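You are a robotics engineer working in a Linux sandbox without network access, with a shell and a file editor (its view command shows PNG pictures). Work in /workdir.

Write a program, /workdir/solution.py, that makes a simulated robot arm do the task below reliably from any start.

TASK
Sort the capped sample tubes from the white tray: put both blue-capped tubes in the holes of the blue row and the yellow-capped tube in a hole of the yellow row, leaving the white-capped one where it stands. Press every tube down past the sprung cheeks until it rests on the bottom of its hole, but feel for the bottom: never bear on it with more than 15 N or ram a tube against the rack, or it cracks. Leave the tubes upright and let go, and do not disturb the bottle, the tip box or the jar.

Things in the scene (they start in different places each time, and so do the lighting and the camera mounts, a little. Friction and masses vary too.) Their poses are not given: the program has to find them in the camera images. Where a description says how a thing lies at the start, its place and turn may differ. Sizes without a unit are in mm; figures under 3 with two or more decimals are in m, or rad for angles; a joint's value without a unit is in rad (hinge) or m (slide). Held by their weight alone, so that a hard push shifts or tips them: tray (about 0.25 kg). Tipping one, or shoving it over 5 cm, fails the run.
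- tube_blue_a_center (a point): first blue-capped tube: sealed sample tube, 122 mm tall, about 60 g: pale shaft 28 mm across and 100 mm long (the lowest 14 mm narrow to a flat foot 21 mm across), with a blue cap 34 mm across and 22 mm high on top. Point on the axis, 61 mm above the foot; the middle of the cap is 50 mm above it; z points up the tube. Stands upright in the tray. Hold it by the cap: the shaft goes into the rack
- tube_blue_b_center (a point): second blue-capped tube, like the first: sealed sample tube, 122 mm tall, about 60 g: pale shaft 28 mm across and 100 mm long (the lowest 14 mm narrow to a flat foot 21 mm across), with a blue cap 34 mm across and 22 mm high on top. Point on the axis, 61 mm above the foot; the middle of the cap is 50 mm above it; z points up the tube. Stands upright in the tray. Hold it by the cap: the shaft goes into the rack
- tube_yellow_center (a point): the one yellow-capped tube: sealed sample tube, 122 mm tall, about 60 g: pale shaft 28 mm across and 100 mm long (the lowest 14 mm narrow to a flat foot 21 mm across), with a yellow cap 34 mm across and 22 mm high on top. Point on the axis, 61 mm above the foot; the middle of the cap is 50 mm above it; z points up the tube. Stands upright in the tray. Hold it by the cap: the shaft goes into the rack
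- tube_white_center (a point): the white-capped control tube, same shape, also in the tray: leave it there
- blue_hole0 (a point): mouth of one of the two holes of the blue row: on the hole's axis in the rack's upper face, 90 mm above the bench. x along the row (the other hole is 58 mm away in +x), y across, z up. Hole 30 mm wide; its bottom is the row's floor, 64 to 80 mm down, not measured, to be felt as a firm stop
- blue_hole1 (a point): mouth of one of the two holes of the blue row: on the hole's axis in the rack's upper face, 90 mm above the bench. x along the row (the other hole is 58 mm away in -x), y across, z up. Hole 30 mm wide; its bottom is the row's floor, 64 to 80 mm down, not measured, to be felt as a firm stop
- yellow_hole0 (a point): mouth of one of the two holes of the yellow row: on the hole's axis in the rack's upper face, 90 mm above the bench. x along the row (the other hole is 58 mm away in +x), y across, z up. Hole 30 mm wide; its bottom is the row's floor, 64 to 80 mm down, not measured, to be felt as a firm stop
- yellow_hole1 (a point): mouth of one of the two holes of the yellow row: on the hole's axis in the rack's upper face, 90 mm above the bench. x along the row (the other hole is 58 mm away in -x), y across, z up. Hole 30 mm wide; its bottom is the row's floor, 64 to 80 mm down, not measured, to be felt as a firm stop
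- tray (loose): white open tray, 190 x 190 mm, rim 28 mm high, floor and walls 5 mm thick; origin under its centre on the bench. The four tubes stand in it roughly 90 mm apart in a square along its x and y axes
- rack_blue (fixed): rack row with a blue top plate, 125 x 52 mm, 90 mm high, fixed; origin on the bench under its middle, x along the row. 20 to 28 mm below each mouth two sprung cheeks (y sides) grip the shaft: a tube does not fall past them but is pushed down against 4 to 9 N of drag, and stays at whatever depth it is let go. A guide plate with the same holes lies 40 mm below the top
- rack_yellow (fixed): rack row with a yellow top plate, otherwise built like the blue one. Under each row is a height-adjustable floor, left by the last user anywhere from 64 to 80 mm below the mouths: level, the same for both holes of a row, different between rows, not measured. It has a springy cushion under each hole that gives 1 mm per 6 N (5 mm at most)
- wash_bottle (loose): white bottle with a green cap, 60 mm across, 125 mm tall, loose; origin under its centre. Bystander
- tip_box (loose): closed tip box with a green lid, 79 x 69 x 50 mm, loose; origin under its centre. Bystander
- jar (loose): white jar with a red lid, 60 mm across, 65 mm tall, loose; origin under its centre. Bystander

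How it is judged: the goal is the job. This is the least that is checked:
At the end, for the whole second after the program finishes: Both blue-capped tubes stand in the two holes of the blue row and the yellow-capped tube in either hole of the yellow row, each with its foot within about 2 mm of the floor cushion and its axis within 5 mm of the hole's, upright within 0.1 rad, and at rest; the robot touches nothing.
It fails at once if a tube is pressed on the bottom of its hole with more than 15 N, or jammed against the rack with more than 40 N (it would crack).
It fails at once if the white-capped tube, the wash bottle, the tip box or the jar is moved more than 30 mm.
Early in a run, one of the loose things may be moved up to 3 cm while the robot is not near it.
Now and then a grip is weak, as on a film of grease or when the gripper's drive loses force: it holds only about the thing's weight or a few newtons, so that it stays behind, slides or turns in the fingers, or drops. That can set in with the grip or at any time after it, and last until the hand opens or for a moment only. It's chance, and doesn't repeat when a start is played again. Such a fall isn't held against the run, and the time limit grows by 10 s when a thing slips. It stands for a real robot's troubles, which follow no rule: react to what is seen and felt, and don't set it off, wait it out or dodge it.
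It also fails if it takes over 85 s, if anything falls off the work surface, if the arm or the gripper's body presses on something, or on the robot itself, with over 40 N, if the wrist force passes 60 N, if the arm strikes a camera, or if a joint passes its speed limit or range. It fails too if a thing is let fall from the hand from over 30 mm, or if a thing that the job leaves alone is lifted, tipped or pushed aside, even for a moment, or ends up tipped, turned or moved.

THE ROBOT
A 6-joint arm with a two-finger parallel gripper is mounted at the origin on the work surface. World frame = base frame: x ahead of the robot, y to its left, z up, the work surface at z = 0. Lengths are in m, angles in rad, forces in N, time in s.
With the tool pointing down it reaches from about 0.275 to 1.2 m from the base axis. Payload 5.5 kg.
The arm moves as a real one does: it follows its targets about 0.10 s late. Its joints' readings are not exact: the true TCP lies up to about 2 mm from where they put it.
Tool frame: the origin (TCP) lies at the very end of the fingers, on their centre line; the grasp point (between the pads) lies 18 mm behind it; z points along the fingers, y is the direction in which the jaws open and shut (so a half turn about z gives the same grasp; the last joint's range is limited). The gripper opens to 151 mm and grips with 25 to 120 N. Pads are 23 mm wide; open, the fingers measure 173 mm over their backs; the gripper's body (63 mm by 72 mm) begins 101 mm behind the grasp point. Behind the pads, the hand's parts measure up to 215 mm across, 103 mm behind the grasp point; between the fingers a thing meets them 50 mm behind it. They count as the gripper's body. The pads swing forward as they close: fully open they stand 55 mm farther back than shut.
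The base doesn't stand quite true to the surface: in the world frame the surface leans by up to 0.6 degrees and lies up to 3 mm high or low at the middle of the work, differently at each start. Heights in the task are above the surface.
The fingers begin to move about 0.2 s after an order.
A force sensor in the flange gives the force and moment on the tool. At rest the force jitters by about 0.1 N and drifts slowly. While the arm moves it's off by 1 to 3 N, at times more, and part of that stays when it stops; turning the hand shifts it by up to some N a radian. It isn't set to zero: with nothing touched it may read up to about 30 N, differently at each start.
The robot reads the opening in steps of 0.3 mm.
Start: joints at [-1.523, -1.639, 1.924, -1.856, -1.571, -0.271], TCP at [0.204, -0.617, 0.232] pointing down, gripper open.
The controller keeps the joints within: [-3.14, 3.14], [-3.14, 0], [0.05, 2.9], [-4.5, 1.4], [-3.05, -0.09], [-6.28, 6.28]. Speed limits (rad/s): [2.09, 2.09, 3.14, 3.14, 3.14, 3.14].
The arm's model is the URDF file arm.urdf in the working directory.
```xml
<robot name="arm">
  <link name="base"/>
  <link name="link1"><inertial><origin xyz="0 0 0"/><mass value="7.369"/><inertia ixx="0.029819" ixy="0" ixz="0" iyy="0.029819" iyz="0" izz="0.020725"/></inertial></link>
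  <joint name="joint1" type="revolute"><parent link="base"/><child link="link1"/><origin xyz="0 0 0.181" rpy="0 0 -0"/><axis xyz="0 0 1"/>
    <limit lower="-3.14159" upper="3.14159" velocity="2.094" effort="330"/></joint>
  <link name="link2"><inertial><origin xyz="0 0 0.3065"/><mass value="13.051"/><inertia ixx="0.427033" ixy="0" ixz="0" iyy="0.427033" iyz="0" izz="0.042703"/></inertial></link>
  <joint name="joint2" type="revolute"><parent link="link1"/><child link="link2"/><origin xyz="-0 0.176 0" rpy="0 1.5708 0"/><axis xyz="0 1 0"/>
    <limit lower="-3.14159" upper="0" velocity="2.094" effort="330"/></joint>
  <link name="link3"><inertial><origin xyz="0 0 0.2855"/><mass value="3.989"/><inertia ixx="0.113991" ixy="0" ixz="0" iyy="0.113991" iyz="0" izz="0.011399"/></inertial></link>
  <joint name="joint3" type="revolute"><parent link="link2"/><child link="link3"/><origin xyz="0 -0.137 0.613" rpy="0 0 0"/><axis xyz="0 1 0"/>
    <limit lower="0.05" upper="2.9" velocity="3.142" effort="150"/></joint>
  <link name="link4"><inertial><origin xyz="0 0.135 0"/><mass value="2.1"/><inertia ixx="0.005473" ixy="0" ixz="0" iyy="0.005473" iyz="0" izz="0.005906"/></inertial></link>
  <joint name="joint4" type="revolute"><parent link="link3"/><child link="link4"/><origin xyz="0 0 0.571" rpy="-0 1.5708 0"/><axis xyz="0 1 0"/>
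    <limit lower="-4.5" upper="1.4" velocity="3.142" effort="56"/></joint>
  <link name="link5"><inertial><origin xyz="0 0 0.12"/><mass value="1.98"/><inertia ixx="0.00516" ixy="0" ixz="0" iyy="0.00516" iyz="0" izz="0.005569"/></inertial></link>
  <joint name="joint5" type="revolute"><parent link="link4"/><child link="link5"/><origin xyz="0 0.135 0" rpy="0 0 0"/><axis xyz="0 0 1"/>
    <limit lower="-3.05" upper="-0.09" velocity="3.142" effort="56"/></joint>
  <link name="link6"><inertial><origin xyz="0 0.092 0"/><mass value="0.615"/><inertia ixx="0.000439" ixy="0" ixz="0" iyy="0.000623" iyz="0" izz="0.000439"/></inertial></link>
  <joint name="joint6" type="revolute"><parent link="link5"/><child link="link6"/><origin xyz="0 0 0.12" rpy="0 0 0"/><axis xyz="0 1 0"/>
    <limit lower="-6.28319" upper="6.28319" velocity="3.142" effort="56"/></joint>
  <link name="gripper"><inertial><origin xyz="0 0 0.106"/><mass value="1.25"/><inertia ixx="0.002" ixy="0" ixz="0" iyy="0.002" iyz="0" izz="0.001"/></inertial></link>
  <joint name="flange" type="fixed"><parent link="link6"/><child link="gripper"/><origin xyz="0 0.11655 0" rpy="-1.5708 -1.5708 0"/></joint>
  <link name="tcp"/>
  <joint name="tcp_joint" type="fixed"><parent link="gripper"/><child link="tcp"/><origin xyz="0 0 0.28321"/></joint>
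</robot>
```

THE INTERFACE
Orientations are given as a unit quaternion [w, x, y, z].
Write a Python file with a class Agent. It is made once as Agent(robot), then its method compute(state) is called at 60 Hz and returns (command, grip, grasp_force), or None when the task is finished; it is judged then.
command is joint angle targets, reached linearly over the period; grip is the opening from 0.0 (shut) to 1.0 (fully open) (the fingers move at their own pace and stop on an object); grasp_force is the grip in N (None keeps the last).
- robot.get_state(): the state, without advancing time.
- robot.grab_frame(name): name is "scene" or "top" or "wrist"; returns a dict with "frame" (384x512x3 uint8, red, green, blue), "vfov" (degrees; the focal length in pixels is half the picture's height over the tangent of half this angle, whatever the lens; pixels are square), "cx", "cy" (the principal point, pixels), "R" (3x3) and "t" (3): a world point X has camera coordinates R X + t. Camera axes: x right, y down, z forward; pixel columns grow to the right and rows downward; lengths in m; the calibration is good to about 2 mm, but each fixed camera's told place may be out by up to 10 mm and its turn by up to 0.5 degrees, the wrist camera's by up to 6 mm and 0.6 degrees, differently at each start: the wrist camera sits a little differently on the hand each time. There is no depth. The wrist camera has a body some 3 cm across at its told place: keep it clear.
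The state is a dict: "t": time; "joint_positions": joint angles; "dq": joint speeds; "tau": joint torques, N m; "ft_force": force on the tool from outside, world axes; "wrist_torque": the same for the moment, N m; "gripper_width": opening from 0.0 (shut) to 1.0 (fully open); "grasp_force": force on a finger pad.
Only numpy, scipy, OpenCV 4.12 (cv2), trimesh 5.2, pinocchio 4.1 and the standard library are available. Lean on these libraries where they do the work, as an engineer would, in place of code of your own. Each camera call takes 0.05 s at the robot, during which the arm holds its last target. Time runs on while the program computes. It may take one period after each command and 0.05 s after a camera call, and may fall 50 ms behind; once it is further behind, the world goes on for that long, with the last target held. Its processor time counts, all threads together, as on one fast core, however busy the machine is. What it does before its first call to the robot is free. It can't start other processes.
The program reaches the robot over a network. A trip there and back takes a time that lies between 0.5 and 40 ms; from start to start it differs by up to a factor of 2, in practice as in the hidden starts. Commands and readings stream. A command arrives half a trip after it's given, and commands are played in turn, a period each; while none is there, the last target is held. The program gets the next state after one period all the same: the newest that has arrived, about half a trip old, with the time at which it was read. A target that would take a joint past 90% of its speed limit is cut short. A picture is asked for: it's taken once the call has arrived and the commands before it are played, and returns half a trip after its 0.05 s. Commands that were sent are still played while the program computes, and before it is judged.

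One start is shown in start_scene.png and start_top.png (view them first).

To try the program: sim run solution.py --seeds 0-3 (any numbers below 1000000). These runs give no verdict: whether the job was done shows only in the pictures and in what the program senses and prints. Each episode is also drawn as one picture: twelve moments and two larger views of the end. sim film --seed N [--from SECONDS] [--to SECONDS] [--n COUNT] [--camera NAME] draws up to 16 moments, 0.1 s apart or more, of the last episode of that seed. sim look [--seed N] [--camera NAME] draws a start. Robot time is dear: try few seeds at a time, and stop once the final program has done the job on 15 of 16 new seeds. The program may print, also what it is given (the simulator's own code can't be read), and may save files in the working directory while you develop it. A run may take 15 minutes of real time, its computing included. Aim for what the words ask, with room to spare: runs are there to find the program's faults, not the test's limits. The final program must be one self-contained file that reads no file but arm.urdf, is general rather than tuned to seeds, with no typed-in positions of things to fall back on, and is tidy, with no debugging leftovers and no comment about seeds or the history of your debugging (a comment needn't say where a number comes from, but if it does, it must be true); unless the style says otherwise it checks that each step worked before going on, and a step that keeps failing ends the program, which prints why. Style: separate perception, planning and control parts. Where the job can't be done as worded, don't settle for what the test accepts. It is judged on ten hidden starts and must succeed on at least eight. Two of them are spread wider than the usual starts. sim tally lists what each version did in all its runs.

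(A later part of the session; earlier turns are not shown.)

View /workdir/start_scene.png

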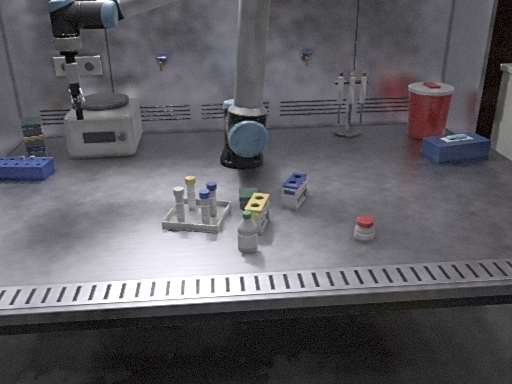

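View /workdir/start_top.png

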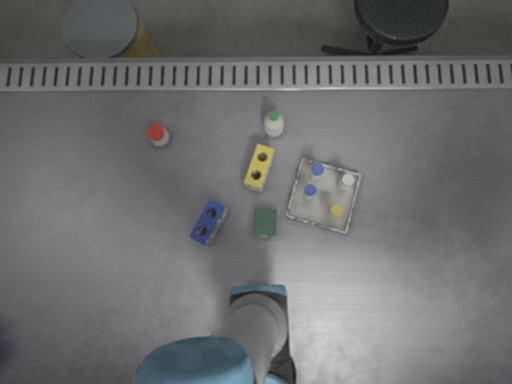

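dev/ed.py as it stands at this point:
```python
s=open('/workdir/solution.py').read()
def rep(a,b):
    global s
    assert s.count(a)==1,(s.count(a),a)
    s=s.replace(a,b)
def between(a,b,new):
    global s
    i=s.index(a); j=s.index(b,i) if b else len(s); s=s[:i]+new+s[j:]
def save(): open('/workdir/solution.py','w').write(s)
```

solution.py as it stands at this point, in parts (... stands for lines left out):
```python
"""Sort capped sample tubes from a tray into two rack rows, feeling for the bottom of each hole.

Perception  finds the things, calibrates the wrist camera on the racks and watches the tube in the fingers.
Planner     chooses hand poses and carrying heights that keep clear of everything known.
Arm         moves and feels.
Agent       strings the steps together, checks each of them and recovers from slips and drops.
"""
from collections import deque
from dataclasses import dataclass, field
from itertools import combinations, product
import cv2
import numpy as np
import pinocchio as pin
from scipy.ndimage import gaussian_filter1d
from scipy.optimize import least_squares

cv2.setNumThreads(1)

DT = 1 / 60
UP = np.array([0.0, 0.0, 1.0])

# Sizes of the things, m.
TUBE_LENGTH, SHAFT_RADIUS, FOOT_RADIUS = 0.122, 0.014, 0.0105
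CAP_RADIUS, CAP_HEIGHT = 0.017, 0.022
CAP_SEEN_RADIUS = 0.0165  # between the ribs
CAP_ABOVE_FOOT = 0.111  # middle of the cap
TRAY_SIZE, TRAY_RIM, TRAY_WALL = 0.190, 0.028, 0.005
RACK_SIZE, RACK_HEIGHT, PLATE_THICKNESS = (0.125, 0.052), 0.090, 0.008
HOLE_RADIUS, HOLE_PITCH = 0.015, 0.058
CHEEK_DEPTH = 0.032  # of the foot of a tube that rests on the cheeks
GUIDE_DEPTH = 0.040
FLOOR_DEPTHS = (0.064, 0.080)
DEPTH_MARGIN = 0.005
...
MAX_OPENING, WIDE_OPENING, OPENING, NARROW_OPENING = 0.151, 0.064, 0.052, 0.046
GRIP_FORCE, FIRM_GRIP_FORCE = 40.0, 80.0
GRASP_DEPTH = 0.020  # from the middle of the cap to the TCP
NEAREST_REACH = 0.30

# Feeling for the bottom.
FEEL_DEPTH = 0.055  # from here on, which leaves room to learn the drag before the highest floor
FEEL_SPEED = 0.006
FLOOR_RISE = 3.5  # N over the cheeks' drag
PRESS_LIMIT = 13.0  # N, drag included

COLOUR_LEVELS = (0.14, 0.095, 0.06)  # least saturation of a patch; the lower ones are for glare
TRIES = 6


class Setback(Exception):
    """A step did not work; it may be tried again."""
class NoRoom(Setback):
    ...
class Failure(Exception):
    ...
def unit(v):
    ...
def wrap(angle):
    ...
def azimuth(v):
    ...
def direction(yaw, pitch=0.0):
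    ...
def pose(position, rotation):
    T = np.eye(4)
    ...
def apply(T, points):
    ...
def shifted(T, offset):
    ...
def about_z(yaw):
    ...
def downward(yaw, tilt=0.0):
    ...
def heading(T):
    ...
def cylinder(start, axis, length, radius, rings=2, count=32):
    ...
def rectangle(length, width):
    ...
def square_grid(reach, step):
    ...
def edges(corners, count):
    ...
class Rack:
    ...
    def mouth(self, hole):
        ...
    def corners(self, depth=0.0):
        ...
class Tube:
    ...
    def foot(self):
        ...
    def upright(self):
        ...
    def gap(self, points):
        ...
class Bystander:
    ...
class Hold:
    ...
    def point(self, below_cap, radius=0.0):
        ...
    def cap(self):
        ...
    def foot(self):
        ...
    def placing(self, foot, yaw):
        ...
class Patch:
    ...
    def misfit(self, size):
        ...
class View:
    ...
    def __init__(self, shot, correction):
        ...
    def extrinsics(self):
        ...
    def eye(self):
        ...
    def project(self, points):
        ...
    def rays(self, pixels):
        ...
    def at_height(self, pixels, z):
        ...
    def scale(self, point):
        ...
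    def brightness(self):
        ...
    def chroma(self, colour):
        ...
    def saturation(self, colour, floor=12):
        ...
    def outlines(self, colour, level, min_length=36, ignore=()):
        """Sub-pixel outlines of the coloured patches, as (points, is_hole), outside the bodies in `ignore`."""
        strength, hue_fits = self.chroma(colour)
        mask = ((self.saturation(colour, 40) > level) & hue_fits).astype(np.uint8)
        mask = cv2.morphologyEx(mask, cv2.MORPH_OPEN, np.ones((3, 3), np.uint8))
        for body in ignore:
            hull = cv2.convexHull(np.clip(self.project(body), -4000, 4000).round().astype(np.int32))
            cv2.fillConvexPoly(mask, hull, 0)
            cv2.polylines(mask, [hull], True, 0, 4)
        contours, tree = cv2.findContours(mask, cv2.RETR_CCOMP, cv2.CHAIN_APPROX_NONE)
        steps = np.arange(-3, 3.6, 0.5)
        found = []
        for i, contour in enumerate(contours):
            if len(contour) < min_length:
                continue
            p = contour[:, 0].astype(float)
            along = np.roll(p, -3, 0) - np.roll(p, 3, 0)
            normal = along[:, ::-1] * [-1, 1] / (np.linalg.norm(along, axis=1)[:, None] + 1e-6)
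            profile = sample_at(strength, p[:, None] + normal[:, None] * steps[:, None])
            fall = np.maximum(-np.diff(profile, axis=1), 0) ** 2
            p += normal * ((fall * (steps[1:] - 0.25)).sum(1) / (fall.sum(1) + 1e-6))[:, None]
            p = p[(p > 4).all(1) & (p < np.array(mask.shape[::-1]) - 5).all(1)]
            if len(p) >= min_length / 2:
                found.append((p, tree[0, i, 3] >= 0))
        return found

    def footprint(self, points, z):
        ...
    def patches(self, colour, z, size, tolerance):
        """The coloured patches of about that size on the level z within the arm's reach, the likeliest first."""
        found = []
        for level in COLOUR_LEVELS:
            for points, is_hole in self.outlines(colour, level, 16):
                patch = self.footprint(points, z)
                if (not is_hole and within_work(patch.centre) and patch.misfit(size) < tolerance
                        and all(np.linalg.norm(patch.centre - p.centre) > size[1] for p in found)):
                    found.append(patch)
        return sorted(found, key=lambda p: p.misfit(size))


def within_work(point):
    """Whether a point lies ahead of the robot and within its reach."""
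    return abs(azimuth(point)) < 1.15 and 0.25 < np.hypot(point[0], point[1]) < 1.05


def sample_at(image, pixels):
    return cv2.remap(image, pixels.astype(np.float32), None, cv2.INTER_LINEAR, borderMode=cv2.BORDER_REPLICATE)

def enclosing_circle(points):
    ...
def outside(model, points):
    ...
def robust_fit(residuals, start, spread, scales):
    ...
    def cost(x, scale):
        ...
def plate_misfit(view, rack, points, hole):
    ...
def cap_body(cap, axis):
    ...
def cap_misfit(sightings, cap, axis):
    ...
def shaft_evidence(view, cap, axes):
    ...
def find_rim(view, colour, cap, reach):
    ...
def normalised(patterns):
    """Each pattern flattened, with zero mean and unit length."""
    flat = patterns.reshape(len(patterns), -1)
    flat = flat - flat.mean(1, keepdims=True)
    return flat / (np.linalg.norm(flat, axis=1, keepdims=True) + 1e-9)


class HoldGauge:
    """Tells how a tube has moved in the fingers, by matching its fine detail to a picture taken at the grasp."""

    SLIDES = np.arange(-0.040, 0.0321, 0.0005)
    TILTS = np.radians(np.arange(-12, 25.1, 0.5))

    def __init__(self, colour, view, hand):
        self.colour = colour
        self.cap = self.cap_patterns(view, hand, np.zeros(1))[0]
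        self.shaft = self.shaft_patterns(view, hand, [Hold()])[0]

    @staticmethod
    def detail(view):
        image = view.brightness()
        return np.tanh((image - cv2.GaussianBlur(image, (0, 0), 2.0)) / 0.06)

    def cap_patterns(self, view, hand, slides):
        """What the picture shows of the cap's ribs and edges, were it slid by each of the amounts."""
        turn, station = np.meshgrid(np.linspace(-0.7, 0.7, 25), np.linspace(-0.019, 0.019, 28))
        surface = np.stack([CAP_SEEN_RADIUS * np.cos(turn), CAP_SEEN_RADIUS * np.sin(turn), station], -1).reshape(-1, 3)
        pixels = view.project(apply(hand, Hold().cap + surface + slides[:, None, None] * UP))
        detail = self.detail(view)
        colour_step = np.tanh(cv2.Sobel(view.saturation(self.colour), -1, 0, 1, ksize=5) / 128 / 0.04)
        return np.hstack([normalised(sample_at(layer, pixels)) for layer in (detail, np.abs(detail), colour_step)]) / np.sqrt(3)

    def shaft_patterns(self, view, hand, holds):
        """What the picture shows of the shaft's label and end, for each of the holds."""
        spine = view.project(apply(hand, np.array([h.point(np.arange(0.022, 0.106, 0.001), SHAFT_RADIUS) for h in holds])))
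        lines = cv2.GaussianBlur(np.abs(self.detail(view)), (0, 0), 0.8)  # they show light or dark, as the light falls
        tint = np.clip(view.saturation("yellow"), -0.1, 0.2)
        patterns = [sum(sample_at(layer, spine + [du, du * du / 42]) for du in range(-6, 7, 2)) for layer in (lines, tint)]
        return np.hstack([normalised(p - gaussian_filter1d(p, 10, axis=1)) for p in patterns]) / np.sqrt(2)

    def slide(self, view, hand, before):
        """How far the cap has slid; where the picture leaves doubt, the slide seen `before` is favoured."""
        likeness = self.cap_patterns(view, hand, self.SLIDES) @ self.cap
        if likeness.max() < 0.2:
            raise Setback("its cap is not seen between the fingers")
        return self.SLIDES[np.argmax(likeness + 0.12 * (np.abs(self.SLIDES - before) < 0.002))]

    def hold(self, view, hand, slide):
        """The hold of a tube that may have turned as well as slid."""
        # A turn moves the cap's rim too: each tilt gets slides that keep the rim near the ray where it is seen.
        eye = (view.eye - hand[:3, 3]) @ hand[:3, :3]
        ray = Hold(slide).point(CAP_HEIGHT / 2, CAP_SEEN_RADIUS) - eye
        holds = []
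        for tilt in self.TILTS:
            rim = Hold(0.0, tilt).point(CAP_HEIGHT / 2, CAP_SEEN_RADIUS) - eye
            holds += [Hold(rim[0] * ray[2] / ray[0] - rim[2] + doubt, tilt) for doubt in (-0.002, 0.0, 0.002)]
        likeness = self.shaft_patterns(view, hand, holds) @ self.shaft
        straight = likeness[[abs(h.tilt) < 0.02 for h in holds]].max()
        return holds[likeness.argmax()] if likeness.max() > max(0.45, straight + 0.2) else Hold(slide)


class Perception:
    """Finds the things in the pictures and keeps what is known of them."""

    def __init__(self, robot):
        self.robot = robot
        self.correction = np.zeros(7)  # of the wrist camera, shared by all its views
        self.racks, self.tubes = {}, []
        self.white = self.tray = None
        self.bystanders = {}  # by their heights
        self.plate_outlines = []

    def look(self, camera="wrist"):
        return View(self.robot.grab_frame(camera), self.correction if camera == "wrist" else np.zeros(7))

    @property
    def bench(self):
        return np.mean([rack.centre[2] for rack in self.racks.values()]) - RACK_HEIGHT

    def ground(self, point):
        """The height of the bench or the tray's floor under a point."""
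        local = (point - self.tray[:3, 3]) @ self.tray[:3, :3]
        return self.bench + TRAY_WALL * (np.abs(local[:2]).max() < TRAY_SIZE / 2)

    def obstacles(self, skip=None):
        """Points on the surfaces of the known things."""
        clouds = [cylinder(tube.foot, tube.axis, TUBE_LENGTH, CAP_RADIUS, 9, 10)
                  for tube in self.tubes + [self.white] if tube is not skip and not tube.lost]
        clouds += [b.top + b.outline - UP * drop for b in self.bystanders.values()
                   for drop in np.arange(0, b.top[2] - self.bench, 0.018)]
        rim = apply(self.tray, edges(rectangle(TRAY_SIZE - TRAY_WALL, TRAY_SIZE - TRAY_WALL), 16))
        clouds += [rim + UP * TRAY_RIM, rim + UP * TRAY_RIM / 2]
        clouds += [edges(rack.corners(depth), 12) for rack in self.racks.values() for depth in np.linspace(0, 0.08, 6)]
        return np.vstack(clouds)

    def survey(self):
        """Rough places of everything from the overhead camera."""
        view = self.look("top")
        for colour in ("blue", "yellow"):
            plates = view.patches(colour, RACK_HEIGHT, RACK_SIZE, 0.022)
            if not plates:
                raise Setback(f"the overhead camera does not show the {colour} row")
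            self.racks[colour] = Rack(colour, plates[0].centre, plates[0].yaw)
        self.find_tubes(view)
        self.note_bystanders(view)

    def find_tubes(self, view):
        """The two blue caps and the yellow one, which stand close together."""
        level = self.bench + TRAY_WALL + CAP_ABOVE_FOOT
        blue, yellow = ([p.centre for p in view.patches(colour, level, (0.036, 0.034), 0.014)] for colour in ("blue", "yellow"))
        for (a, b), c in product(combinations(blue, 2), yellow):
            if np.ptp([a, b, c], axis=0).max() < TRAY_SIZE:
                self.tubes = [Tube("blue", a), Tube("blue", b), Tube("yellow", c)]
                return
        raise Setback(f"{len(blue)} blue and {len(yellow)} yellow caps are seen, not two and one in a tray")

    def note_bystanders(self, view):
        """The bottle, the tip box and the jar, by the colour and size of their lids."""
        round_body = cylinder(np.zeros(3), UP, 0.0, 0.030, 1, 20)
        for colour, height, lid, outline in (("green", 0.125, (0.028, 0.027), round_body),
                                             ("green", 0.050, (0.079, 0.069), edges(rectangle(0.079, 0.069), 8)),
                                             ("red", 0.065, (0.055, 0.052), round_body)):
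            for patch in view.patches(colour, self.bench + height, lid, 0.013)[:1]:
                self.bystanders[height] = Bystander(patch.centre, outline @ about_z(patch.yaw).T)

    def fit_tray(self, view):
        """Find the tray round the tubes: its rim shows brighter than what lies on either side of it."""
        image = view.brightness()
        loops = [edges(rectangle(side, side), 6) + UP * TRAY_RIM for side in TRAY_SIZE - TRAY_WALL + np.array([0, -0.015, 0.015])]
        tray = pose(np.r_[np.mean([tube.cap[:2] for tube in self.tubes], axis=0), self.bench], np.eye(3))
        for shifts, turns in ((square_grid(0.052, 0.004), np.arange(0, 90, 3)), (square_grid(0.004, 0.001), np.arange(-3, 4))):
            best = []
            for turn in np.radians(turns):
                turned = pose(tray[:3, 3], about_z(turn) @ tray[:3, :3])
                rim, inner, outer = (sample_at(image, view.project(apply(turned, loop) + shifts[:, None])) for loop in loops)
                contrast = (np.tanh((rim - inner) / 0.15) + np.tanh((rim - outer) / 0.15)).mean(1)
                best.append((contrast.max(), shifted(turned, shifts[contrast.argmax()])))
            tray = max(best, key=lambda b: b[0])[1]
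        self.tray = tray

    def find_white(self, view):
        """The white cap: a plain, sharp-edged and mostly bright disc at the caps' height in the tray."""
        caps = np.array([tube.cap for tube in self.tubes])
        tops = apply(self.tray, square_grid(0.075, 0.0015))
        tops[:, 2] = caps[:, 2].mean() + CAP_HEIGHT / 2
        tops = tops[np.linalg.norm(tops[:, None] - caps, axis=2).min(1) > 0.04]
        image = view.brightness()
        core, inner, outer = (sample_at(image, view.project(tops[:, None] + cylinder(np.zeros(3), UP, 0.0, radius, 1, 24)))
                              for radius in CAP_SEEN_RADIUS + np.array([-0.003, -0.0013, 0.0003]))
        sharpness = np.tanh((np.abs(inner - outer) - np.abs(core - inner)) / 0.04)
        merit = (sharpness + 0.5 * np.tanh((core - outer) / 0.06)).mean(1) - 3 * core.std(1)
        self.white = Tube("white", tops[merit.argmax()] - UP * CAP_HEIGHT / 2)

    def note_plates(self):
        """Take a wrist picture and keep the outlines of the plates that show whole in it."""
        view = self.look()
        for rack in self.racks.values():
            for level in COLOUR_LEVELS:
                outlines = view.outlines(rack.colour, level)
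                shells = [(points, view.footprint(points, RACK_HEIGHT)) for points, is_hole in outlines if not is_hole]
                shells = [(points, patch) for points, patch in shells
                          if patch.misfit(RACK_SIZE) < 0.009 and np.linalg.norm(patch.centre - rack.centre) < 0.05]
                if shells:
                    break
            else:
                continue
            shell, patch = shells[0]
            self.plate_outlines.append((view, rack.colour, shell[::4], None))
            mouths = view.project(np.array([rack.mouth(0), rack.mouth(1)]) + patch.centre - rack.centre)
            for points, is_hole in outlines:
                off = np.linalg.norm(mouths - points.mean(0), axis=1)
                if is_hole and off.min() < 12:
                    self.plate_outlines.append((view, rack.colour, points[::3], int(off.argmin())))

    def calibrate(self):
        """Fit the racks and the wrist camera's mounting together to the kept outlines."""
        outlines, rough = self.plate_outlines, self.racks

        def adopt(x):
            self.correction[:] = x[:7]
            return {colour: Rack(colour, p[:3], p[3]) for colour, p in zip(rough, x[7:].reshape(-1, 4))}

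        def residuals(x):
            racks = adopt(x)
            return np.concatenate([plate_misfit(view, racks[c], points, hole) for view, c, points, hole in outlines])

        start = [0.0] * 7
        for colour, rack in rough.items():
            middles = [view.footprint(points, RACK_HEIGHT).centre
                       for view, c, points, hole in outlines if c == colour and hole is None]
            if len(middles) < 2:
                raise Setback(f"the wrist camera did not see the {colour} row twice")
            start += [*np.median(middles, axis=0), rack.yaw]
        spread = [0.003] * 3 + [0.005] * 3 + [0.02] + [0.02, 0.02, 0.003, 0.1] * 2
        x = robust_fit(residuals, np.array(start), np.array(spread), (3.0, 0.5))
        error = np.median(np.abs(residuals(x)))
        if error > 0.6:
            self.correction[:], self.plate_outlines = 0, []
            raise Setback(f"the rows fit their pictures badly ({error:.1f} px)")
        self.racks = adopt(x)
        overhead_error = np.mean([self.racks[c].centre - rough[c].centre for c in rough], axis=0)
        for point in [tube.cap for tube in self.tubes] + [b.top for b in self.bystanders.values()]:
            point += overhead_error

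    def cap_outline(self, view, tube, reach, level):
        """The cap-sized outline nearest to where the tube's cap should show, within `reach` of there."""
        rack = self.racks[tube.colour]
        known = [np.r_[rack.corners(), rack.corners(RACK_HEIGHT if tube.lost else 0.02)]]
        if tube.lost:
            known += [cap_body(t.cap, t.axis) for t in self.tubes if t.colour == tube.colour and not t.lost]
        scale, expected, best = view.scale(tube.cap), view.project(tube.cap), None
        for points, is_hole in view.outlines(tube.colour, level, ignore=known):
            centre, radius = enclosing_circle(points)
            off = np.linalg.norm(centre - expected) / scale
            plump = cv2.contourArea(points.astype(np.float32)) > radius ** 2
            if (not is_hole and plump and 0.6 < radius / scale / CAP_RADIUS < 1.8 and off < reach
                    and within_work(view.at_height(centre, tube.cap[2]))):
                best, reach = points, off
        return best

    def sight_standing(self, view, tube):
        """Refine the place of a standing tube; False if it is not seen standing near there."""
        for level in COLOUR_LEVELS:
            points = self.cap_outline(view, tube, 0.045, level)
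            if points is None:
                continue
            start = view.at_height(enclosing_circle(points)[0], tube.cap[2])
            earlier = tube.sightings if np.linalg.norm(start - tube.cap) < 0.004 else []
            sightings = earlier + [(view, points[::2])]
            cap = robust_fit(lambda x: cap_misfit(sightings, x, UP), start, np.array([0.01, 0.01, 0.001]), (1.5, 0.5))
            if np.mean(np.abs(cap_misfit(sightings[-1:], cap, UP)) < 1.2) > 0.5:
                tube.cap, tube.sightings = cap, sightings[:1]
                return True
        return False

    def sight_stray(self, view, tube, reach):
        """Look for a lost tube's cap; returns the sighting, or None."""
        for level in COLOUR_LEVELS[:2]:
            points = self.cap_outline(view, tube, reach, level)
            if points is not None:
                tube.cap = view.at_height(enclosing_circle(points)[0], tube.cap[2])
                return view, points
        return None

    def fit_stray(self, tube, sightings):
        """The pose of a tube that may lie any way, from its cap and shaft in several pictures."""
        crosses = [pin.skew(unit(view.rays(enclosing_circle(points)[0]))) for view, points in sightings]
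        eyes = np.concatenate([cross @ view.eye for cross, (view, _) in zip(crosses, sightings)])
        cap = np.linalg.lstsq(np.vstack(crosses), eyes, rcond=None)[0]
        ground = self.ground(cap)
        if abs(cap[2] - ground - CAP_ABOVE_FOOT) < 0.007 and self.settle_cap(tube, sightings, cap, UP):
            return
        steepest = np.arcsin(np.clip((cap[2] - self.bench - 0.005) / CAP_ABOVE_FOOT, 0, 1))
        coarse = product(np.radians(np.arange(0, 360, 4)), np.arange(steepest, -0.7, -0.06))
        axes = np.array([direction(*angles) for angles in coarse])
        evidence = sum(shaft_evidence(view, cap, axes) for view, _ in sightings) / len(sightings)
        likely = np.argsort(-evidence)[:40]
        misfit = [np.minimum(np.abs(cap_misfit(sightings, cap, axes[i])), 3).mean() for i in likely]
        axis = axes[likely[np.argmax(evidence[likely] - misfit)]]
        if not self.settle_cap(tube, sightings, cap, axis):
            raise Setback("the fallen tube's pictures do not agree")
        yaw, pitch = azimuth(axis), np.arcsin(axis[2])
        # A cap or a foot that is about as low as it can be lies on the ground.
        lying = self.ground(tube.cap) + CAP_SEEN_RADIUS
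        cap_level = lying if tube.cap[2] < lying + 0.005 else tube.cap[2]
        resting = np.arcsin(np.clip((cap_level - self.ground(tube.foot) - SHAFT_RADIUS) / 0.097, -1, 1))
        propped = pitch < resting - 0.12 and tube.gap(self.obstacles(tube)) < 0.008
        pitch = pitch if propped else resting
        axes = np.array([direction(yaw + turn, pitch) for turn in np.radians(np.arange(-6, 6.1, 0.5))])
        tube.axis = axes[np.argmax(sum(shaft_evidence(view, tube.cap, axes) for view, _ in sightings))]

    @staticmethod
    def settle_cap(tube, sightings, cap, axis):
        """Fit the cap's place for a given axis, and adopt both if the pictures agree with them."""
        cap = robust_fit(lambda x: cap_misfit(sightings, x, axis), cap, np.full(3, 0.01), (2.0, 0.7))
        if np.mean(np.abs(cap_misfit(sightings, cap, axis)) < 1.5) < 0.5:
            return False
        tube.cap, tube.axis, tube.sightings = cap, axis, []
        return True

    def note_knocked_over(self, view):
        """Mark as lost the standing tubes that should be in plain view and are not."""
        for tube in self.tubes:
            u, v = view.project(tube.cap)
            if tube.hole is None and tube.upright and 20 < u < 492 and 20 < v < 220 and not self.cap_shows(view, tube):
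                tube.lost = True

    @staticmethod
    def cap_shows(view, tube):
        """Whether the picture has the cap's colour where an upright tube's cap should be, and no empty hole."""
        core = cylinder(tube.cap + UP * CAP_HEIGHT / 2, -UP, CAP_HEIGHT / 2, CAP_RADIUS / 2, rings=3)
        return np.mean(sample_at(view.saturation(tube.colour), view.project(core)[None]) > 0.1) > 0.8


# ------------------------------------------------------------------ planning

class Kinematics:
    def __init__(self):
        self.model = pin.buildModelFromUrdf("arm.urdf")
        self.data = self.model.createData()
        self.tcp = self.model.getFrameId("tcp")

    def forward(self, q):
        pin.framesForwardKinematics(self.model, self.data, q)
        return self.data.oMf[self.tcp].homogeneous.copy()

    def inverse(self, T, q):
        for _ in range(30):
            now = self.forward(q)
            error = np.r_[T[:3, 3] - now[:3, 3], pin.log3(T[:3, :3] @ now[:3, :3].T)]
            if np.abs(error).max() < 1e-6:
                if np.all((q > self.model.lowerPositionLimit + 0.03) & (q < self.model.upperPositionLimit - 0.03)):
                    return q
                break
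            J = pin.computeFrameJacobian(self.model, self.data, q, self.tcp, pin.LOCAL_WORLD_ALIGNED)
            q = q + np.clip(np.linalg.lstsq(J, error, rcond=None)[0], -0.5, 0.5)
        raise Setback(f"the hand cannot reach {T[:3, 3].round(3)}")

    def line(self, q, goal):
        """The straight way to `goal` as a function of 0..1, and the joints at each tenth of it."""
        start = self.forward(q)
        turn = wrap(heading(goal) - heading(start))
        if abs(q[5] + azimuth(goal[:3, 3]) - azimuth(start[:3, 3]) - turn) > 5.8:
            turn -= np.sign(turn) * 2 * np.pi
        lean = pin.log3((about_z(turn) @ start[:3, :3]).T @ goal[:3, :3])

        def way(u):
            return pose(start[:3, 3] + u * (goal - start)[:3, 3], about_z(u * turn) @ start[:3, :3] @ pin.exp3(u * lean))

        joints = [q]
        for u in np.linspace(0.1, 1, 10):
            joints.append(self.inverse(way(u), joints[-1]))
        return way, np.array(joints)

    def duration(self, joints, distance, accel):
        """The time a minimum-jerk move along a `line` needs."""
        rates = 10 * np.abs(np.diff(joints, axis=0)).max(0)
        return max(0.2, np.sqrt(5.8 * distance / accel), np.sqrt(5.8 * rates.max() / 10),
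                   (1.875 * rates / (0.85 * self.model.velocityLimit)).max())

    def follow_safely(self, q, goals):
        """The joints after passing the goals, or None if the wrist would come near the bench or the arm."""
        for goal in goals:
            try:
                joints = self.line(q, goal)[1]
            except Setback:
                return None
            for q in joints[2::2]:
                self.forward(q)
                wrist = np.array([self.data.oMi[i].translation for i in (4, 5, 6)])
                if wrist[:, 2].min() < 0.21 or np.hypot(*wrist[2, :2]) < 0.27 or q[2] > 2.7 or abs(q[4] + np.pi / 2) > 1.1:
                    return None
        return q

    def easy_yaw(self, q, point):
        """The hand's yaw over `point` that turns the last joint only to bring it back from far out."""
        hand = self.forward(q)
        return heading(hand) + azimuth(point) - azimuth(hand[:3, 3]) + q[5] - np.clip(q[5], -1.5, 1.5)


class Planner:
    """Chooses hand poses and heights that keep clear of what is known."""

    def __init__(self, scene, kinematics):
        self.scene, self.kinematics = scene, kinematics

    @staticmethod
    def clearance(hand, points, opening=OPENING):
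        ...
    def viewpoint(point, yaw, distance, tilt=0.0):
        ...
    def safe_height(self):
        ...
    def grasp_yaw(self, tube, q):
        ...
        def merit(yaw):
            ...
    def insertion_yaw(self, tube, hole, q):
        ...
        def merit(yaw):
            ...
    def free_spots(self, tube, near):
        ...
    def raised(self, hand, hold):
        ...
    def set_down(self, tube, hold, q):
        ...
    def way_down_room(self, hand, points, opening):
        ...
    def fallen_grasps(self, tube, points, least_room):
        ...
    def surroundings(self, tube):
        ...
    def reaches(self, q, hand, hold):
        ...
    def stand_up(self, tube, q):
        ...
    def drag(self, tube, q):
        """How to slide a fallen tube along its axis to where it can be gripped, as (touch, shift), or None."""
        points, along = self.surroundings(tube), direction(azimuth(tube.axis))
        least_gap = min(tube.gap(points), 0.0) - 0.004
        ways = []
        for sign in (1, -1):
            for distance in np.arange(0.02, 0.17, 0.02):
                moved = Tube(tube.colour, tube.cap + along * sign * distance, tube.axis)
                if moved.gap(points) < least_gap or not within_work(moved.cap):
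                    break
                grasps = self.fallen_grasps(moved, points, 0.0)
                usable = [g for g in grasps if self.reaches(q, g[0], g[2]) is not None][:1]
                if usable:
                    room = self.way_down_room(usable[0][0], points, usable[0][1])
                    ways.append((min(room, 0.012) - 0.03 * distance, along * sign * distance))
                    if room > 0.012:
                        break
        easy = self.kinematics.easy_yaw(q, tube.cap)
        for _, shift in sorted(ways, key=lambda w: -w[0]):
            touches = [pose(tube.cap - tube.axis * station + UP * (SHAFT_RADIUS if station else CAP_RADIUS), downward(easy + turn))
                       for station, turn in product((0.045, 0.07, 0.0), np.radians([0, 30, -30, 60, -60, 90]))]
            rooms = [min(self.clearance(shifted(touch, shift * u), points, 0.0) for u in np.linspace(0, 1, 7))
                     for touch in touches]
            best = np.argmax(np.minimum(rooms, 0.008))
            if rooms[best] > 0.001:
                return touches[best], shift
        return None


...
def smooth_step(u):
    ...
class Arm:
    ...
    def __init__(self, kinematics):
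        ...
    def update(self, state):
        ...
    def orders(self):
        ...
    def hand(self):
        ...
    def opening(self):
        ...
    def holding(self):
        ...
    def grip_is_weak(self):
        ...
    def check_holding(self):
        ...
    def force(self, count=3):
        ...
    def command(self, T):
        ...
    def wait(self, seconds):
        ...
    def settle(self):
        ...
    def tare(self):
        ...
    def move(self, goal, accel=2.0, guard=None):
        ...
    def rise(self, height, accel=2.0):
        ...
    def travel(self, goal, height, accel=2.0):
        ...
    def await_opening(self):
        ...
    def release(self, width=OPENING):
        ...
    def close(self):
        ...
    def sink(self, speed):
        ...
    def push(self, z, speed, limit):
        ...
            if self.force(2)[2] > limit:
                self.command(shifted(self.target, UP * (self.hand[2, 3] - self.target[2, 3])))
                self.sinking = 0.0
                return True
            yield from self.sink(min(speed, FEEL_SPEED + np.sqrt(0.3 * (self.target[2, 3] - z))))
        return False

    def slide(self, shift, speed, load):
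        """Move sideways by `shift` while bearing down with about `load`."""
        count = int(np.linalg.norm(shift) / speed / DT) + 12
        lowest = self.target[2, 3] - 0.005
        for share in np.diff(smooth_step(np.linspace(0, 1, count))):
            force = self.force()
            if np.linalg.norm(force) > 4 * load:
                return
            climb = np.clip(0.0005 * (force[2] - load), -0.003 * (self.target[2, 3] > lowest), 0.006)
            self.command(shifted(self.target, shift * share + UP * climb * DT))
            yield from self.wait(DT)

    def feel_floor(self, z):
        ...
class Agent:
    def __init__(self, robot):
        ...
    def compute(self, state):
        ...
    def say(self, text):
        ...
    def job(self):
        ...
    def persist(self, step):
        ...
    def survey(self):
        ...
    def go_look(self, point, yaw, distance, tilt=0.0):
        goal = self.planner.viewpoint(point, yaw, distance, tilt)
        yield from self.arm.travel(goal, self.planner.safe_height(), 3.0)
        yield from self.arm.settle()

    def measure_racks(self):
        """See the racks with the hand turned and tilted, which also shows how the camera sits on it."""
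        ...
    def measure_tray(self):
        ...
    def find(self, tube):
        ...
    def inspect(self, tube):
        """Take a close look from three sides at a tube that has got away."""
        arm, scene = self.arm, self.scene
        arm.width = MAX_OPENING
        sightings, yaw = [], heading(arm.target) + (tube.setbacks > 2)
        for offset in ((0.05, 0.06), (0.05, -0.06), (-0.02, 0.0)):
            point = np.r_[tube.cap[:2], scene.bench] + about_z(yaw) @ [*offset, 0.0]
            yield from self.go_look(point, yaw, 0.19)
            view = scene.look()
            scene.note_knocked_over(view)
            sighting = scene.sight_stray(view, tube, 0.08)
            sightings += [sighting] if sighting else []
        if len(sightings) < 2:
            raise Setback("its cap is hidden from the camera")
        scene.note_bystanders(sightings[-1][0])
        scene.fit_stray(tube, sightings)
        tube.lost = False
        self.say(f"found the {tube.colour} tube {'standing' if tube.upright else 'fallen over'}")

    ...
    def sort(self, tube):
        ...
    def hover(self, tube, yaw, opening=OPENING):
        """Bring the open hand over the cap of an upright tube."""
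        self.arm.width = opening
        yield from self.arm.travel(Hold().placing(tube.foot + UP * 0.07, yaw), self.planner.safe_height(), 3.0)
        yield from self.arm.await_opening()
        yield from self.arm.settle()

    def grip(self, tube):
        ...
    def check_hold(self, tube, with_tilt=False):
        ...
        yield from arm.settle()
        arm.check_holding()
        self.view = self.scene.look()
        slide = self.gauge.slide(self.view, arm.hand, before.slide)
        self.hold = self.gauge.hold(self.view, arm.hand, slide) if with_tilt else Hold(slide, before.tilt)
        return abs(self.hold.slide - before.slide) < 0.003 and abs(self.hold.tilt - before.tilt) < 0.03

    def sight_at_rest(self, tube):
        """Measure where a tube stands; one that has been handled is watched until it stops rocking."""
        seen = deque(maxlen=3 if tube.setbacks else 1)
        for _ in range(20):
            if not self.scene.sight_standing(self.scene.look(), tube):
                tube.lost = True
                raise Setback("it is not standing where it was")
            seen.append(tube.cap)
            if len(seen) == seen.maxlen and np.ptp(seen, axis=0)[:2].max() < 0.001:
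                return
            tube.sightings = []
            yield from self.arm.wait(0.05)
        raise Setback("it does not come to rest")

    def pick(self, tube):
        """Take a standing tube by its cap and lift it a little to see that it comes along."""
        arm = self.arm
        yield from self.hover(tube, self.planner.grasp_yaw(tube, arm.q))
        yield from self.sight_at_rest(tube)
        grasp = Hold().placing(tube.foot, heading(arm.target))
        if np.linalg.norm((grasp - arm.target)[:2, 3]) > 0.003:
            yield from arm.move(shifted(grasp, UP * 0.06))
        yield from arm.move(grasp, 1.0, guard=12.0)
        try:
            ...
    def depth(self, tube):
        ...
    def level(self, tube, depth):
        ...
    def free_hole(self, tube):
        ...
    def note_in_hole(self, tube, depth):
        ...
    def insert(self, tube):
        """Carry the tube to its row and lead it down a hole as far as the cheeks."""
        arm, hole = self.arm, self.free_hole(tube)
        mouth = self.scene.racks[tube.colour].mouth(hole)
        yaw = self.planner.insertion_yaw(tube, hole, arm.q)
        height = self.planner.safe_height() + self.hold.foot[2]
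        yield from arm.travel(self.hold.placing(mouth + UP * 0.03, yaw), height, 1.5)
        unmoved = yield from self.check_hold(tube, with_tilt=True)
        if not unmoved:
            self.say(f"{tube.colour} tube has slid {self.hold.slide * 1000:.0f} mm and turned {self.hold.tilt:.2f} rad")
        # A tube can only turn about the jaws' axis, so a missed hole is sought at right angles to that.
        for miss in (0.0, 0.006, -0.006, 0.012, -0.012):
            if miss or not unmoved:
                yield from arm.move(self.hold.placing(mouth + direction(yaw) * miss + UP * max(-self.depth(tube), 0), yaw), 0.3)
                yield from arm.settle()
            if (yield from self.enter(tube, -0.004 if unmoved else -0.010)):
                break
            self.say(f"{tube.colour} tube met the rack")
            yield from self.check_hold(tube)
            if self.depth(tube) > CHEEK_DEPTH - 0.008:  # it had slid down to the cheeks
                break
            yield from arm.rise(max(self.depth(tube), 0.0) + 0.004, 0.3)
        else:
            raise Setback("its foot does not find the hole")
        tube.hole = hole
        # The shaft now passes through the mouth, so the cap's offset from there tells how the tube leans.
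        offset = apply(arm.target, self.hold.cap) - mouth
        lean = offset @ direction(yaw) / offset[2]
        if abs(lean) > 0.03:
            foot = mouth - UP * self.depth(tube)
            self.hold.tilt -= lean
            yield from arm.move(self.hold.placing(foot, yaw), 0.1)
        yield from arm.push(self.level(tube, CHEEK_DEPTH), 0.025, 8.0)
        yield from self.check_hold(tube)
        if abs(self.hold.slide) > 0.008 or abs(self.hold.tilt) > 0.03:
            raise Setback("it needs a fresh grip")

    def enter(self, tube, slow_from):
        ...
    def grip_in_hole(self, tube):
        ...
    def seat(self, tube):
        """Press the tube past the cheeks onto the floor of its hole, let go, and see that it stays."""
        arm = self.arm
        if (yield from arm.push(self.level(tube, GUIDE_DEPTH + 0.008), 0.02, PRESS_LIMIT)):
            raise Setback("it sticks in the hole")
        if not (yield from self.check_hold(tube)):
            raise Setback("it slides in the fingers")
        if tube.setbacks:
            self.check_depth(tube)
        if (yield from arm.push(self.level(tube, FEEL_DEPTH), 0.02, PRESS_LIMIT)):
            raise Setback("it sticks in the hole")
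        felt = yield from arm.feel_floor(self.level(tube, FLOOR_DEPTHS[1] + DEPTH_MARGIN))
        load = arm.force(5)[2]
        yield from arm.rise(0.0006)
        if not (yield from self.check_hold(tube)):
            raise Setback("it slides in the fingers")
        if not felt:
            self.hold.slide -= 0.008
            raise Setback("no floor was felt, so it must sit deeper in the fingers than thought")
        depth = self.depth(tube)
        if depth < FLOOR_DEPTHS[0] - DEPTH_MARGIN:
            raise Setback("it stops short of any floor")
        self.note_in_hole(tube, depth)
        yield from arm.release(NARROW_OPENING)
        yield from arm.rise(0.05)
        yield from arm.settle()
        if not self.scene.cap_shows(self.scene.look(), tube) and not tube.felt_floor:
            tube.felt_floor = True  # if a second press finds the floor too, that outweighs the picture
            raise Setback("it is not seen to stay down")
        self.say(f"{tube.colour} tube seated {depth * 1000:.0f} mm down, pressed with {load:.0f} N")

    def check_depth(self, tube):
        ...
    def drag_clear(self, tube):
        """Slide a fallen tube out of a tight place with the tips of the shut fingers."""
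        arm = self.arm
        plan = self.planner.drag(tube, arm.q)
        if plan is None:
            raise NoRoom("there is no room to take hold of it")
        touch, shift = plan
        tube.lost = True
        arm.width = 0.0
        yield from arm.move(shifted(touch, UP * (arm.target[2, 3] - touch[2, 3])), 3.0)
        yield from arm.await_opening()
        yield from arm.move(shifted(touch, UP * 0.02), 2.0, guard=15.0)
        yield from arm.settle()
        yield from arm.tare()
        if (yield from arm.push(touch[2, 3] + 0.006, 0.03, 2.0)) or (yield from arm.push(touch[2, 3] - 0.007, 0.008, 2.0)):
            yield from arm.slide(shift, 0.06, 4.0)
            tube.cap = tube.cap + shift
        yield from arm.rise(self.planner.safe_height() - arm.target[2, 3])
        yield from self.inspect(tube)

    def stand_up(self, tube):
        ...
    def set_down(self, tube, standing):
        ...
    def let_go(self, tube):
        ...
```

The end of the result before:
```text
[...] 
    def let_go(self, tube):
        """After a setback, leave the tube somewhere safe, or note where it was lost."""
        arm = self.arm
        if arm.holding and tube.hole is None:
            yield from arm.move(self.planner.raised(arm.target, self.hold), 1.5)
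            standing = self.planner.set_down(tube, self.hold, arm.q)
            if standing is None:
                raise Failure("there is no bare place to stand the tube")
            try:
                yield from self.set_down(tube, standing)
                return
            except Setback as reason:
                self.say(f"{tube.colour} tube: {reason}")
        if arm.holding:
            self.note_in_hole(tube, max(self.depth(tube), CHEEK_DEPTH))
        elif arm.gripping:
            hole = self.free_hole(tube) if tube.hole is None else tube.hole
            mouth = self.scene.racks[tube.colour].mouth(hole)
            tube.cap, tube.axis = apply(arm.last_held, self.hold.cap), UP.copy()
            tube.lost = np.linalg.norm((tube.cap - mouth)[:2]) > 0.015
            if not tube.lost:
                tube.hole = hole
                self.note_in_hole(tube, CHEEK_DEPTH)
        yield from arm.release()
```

```bash
cd /workdir; python - <<'E'
import sys; sys.path.insert(0,'dev')
import ed
from ed import *
rep("PRESS_LIMIT = 13.0  # N, drag included\n","PRESS_LIMIT = 12.0  # N, drag included\nJAM_LIMIT = 15.0  # N, on the way past the cheeks and the guide plate\n")
rep("0.008), 0.02, PRESS_LIMIT)","0.008), 0.02, JAM_LIMIT)")
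rep("FEEL_DEPTH), 0.02, PRESS_LIMIT)","FEEL_DEPTH), 0.02, JAM_LIMIT)")
between("        found = []\n        for level in COLOUR_LEVELS:\n            for points, is_hole","\n\ndef within_work",'''        found = []
        for level in COLOUR_LEVELS:
            patches = [self.footprint(points, z) for points, is_hole in self.outlines(colour, level, 16) if not is_hole]
            for patch in sorted(patches, key=lambda p: p.misfit(size)):
                is_new = all(np.linalg.norm(patch.centre - p.centre) > size[1] for p in found)
                if is_new and within_work(patch.centre) and patch.misfit(size) < tolerance:
                    found.append(patch)
        return found
''')
rep('''            for patch in view.patches(colour, self.bench + height, lid, 0.013)[:1]:
                self.bystanders[height] = Bystander(patch.centre, outline @ about_z(patch.yaw).T)
''','''            known = self.bystanders.get(height)
            for patch in view.patches(colour, self.bench + height, lid, 0.013):
                if known is None or np.linalg.norm(patch.centre - known.top) < 0.06:
                    self.bystanders[height] = Bystander(patch.centre, outline @ about_z(patch.yaw).T)
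                    break
''')
rep('''        blue, yellow = ([p.centre for p in view.patches(colour, level, (0.036, 0.034), 0.014)] for colour in ("blue", "yellow"))
''','''        blue, yellow = ([patch.centre for patch in view.patches(colour, level, (0.036, 0.034), 0.014)]
                        for colour in ("blue", "yellow"))
''')
rep('''    def find_white(self, view):''','''    def move_tray(self, shift, seen):
        """The tray has been shifted, as the tube `seen` shows: take the other tubes in it along."""
        for tube in self.tubes + [self.white]:
            if tube is not seen and self.ground(tube.cap) > self.bench:
                tube.cap, tube.sightings = tube.cap + shift, []
        self.tray = shifted(self.tray, shift)

    def find_white(self, view):''')
between("    def sight_at_rest(self, tube):","    def pick(",'''    def sight_at_rest(self, tube):
        """Measure where a tube stands; one that has been handled is watched until it stops rocking."""
        expected, seen = tube.cap, deque(maxlen=3 if tube.setbacks else 1)
        for _ in range(20):
            if not self.scene.sight_standing(self.scene.look(), tube):
                tube.lost = True
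                raise Setback("it is not standing where it was")
            seen.append(tube.cap)
            if len(seen) == seen.maxlen and np.ptp(seen, axis=0)[:2].max() < 0.001:
                break
            tube.cap, tube.sightings = expected, []
            yield from self.arm.wait(0.05)
        else:
            raise Setback("it does not come to rest")
        shift = (tube.cap - expected) * [1, 1, 0]
        if not tube.setbacks and np.linalg.norm(shift) > 0.008:
            self.scene.move_tray(shift, tube)

''')
rep('''        for miss in (0.0, 0.006, -0.006, 0.012, -0.012):
            if miss or not unmoved:
                yield from arm.move(self.hold.placing(mouth + direction(yaw) * miss + UP * max(-self.depth(tube), 0), yaw), 0.3)
''','''        for attempt, miss in enumerate((0.0, 0.006, -0.006, 0.0, 0.012, -0.012)):
            if attempt or not unmoved:
                foot = mouth + direction(yaw) * miss + UP * max(-self.depth(tube), 0.0)
                yield from arm.move(self.hold.placing(foot, yaw), 0.3)
''')
rep('''self.planner.safe_height(), 3.0)
        yield from self.arm.settle()

    def measure_racks''','''self.planner.safe_height(), 3.0)
        yield from self.arm.await_opening()
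        yield from self.arm.settle()

    def measure_racks''')
rep("    def slide(self, shift, speed, load):","    def drag(self, shift, speed, load):")
rep("arm.slide(shift, 0.06, 4.0)","arm.drag(shift, 0.06, 4.0)")
rep('''        sightings, yaw = [], heading(arm.target) + (tube.setbacks > 2)
''','''        sightings = []
        yaw = heading(arm.target) + (1.0 if tube.setbacks > 2 else 0.0)  # from other sides if it keeps going wrong
''')
rep('''        if (yield from arm.push(touch[2, 3] + 0.006, 0.03, 2.0)) or (yield from arm.push(touch[2, 3] - 0.007, 0.008, 2.0)):
''','''        touched = yield from arm.push(touch[2, 3] + 0.006, 0.03, 2.0)
        if touched or (yield from arm.push(touch[2, 3] - 0.007, 0.008, 2.0)):
''')
rep('''        loops = [edges(rectangle(side, side), 6) + UP * TRAY_RIM for side in TRAY_SIZE - TRAY_WALL + np.array([0, -0.015, 0.015])]
''','''        sides = TRAY_SIZE - TRAY_WALL + np.array([0.0, -0.015, 0.015])
        loops = [edges(rectangle(side, side), 6) + UP * TRAY_RIM for side in sides]
''')
rep('''        for shifts, turns in ((square_grid(0.052, 0.004), np.arange(0, 90, 3)), (square_grid(0.004, 0.001), np.arange(-3, 4))):
''','''        for shifts, turns in ((square_grid(0.052, 0.004), range(0, 90, 3)), (square_grid(0.004, 0.001), range(-3, 4))):
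''')
rep('''(sample_at(image, view.project(apply(turned, loop) + shifts[:, None])) for loop in loops)''','''(sample_at(image, view.project(apply(turned, loop) + shifts[:, None]))
                                     for loop in loops)''')
rep('''        core, inner, outer = (sample_at(image, view.project(tops[:, None] + cylinder(np.zeros(3), UP, 0.0, radius, 1, 24)))
''','''        ring = cylinder(np.zeros(3), UP, 0.0, 1.0, rings=1, count=24)
        core, inner, outer = (sample_at(image, view.project(tops[:, None] + radius * ring))
''')
rep('''        spine = view.project(apply(hand, np.array([h.point(np.arange(0.022, 0.106, 0.001), SHAFT_RADIUS) for h in holds])))
''','''        stations = np.arange(0.022, 0.106, 0.001)
        spine = view.project(apply(hand, np.array([hold.point(stations, SHAFT_RADIUS) for hold in holds])))
''')
rep('''        patterns = [sum(sample_at(layer, spine + [du, du * du / 42]) for du in range(-6, 7, 2)) for layer in (lines, tint)]
''','''        arc = [(du, du * du / 42) for du in range(-6, 7, 2)]  # pixels, round the shaft
        patterns = [sum(sample_at(layer, spine + offset) for offset in arc) for layer in (lines, tint)]
''')
rep('''        return np.hstack([normalised(sample_at(layer, pixels)) for layer in (detail, np.abs(detail), colour_step)]) / np.sqrt(3)
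''','''        layers = detail, np.abs(detail), colour_step
        return np.hstack([normalised(sample_at(layer, pixels)) for layer in layers]) / np.sqrt(len(layers))
''')
rep('''        surface = np.stack([CAP_SEEN_RADIUS * np.cos(turn), CAP_SEEN_RADIUS * np.sin(turn), station], -1).reshape(-1, 3)
        pixels = view.project(apply(hand, Hold().cap + surface + slides''','''        surface = np.stack([CAP_SEEN_RADIUS * np.cos(turn), CAP_SEEN_RADIUS * np.sin(turn), station], -1)
        pixels = view.project(apply(hand, Hold().cap + surface.reshape(-1, 3) + slides''')
rep('''                if wrist[:, 2].min() < 0.21 or np.hypot(*wrist[2, :2]) < 0.27 or q[2] > 2.7 or abs(q[4] + np.pi / 2) > 1.1:
''','''                folded = np.hypot(*wrist[2, :2]) < 0.27 or q[2] > 2.7 or abs(q[4] + np.pi / 2) > 1.1
                if folded or wrist[:, 2].min() < 0.21:
''')
rep('''            return pose(start[:3, 3] + u * (goal - start)[:3, 3], about_z(u * turn) @ start[:3, :3] @ pin.exp3(u * lean))
''','''            rotation = about_z(u * turn) @ start[:3, :3] @ pin.exp3(u * lean)
            return pose(start[:3, 3] + u * (goal - start)[:3, 3], rotation)
''')
between("        for _, shift in sorted(ways","            rooms = [",'''        touches = [pose(tube.cap - tube.axis * station + UP * radius, downward(easy + turn))
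                   for station, radius in ((0.045, SHAFT_RADIUS), (0.07, SHAFT_RADIUS), (0.0, CAP_RADIUS))
                   for turn in np.radians([0, 30, -30, 60, -60, 90])]
        for _, shift in sorted(ways, key=lambda w: -w[0]):
''')
rep("and carrying heights that","and heights that")
rep("# Sizes of the things, m.","# Sizes of the things, m.")
save()
E
awk 'length>120{print FILENAME": "FNR": "length}' solution.py; python -m pyflakes solution.py 2>/dev/null; wc -l solution.py; sim run dev/logged.py --seeds 20-23
```

```text
1548 solution.py
seed 20: ran (75.21 s, 1.07 s of it while the program computed)
  peaks (forces smoothed over 0.04 s; joint_speed as a share of its limit): {'wrist_N': 9.3, 'joint_speed': 0.82}
  printed:
    log /workdir/dev/logs/1799221876034.pkl
      6.1 s:    cal [-0.9  0.3 -2.8 -5.3  0.9 -0.   7.7] [[550.9, 57.6, 88.6], [483.9, 355.5, 88.3]] by 3
     10.4 s:    hold slide 0.0 tilt 0.000 pad 19
     11.7 s: blue tube: the grip is weak
     17.2 s:    hold slide 8.5 tilt 0.000 pad 81
     17.2 s: blue tube has slid 9 mm and turned 0.00 rad
     21.7 s:    hold slide 8.5 tilt 0.000 pad 82
     21.7 s: blue tube: it needs a fresh grip
     27.5 s:    hold slide -16.0 tilt 0.000 pad 1
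     27.5 s: blue tube: it slides in the fingers
     39.6 s: blue tube seated 79 mm down, pressed with 9 N
     56.6 s: blue tube seated 80 mm down, pressed with 8 N
     63.0 s:    hold slide 1.5 tilt 0.000 pad 40
     66.9 s:    hold slide 1.5 tilt 0.000 pad 40
     68.1 s:    hold slide 1.5 tilt 0.000 pad 41
     72.7 s:    hold slide 2.0 tilt 0.000 pad 41
     73.8 s: yellow tube seated 73 mm down, pressed with 9 N
     73.8 s: all three tubes are seated
seed 21: ran (59.78 s, 0.58 s of it while the program computed)
  peaks (forces smoothed over 0.04 s; joint_speed as a share of its limit): {'wrist_N': 8.1, 'joint_speed': 0.81}
  printed:
    log /workdir/dev/logs/1799221877507.pkl
      6.2 s:    cal [ 1.1 -1.9 -2.7 -1.1  0.3 -0.1 -9.3] [[555.7, -4.1, 90.6], [503.8, 359.0, 90.6]] by 3
     23.5 s: blue tube seated 73 mm down, pressed with 8 N
     39.1 s:    hold slide 1.0 tilt 0.000 pad 41
     40.1 s: blue tube seated 73 mm down, pressed with 8 N
     58.4 s: yellow tube seated 80 mm down, pressed with 9 N
     58.4 s: all three tubes are seated
seed 22: ran (62.24 s, 0.98 s of it while the program computed)
  peaks (forces smoothed over 0.04 s; joint_speed as a share of its limit): {'wrist_N': 8.57, 'joint_speed': 0.82}
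  printed:
    log /workdir/dev/logs/1799221876295.pkl
      6.5 s:    cal [-0.4  2.2  0.6  3.1  5.2 -8.8 -6.7] [[526.9, 79.3, 86.4], [482.3, 188.7, 87.7]] by 3
     25.8 s: blue tube seated 81 mm down, pressed with 9 N
     43.4 s: blue tube seated 80 mm down, pressed with 9 N
     60.8 s: yellow tube seated 77 mm down, pressed with 8 N
     60.8 s: all three tubes are seated
seed 23: ran (64.27 s, 0.57 s of it while the program computed)
  peaks (forces smoothed over 0.04 s; joint_speed as a share of its limit): {'wrist_N': 8.9, 'joint_speed': 0.83}
  printed:
    log /workdir/dev/logs/1799221877090.pkl
      6.3 s:    cal [ 0.9  2.4 -3.1 -3.2  1.9 -0.1  7.5] [[458.1, 307.4, 90.5], [628.0, 154.5, 93.1]] by 3
     10.8 s:    hold slide 8.0 tilt 0.000 pad 3
     12.0 s: blue tube: the grip is weak
     17.7 s:    hold slide 4.5 tilt 0.000 pad 81
     17.7 s: blue tube has slid 5 mm and turned 0.00 rad
     22.3 s:    hold slide 4.5 tilt 0.000 pad 82
     23.5 s:    hold slide 4.5 tilt 0.000 pad 82
     27.3 s:    hold slide 4.5 tilt 0.000 pad 82
     28.3 s: blue tube seated 68 mm down, pressed with 9 N
     45.0 s: blue tube seated 69 mm down, pressed with 9 N
     62.9 s: yellow tube seated 76 mm down, pressed with 9 N
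     62.9 s: all three tubes are seated
seed 20 drawn, picture: /workdir/pics/film_32_20.png
seed 21 drawn, picture: /workdir/pics/film_32_21.png
seed 22 drawn, picture: /workdir/pics/film_32_22.png
seed 23 drawn, picture: /workdir/pics/film_32_23.png
4 run
```

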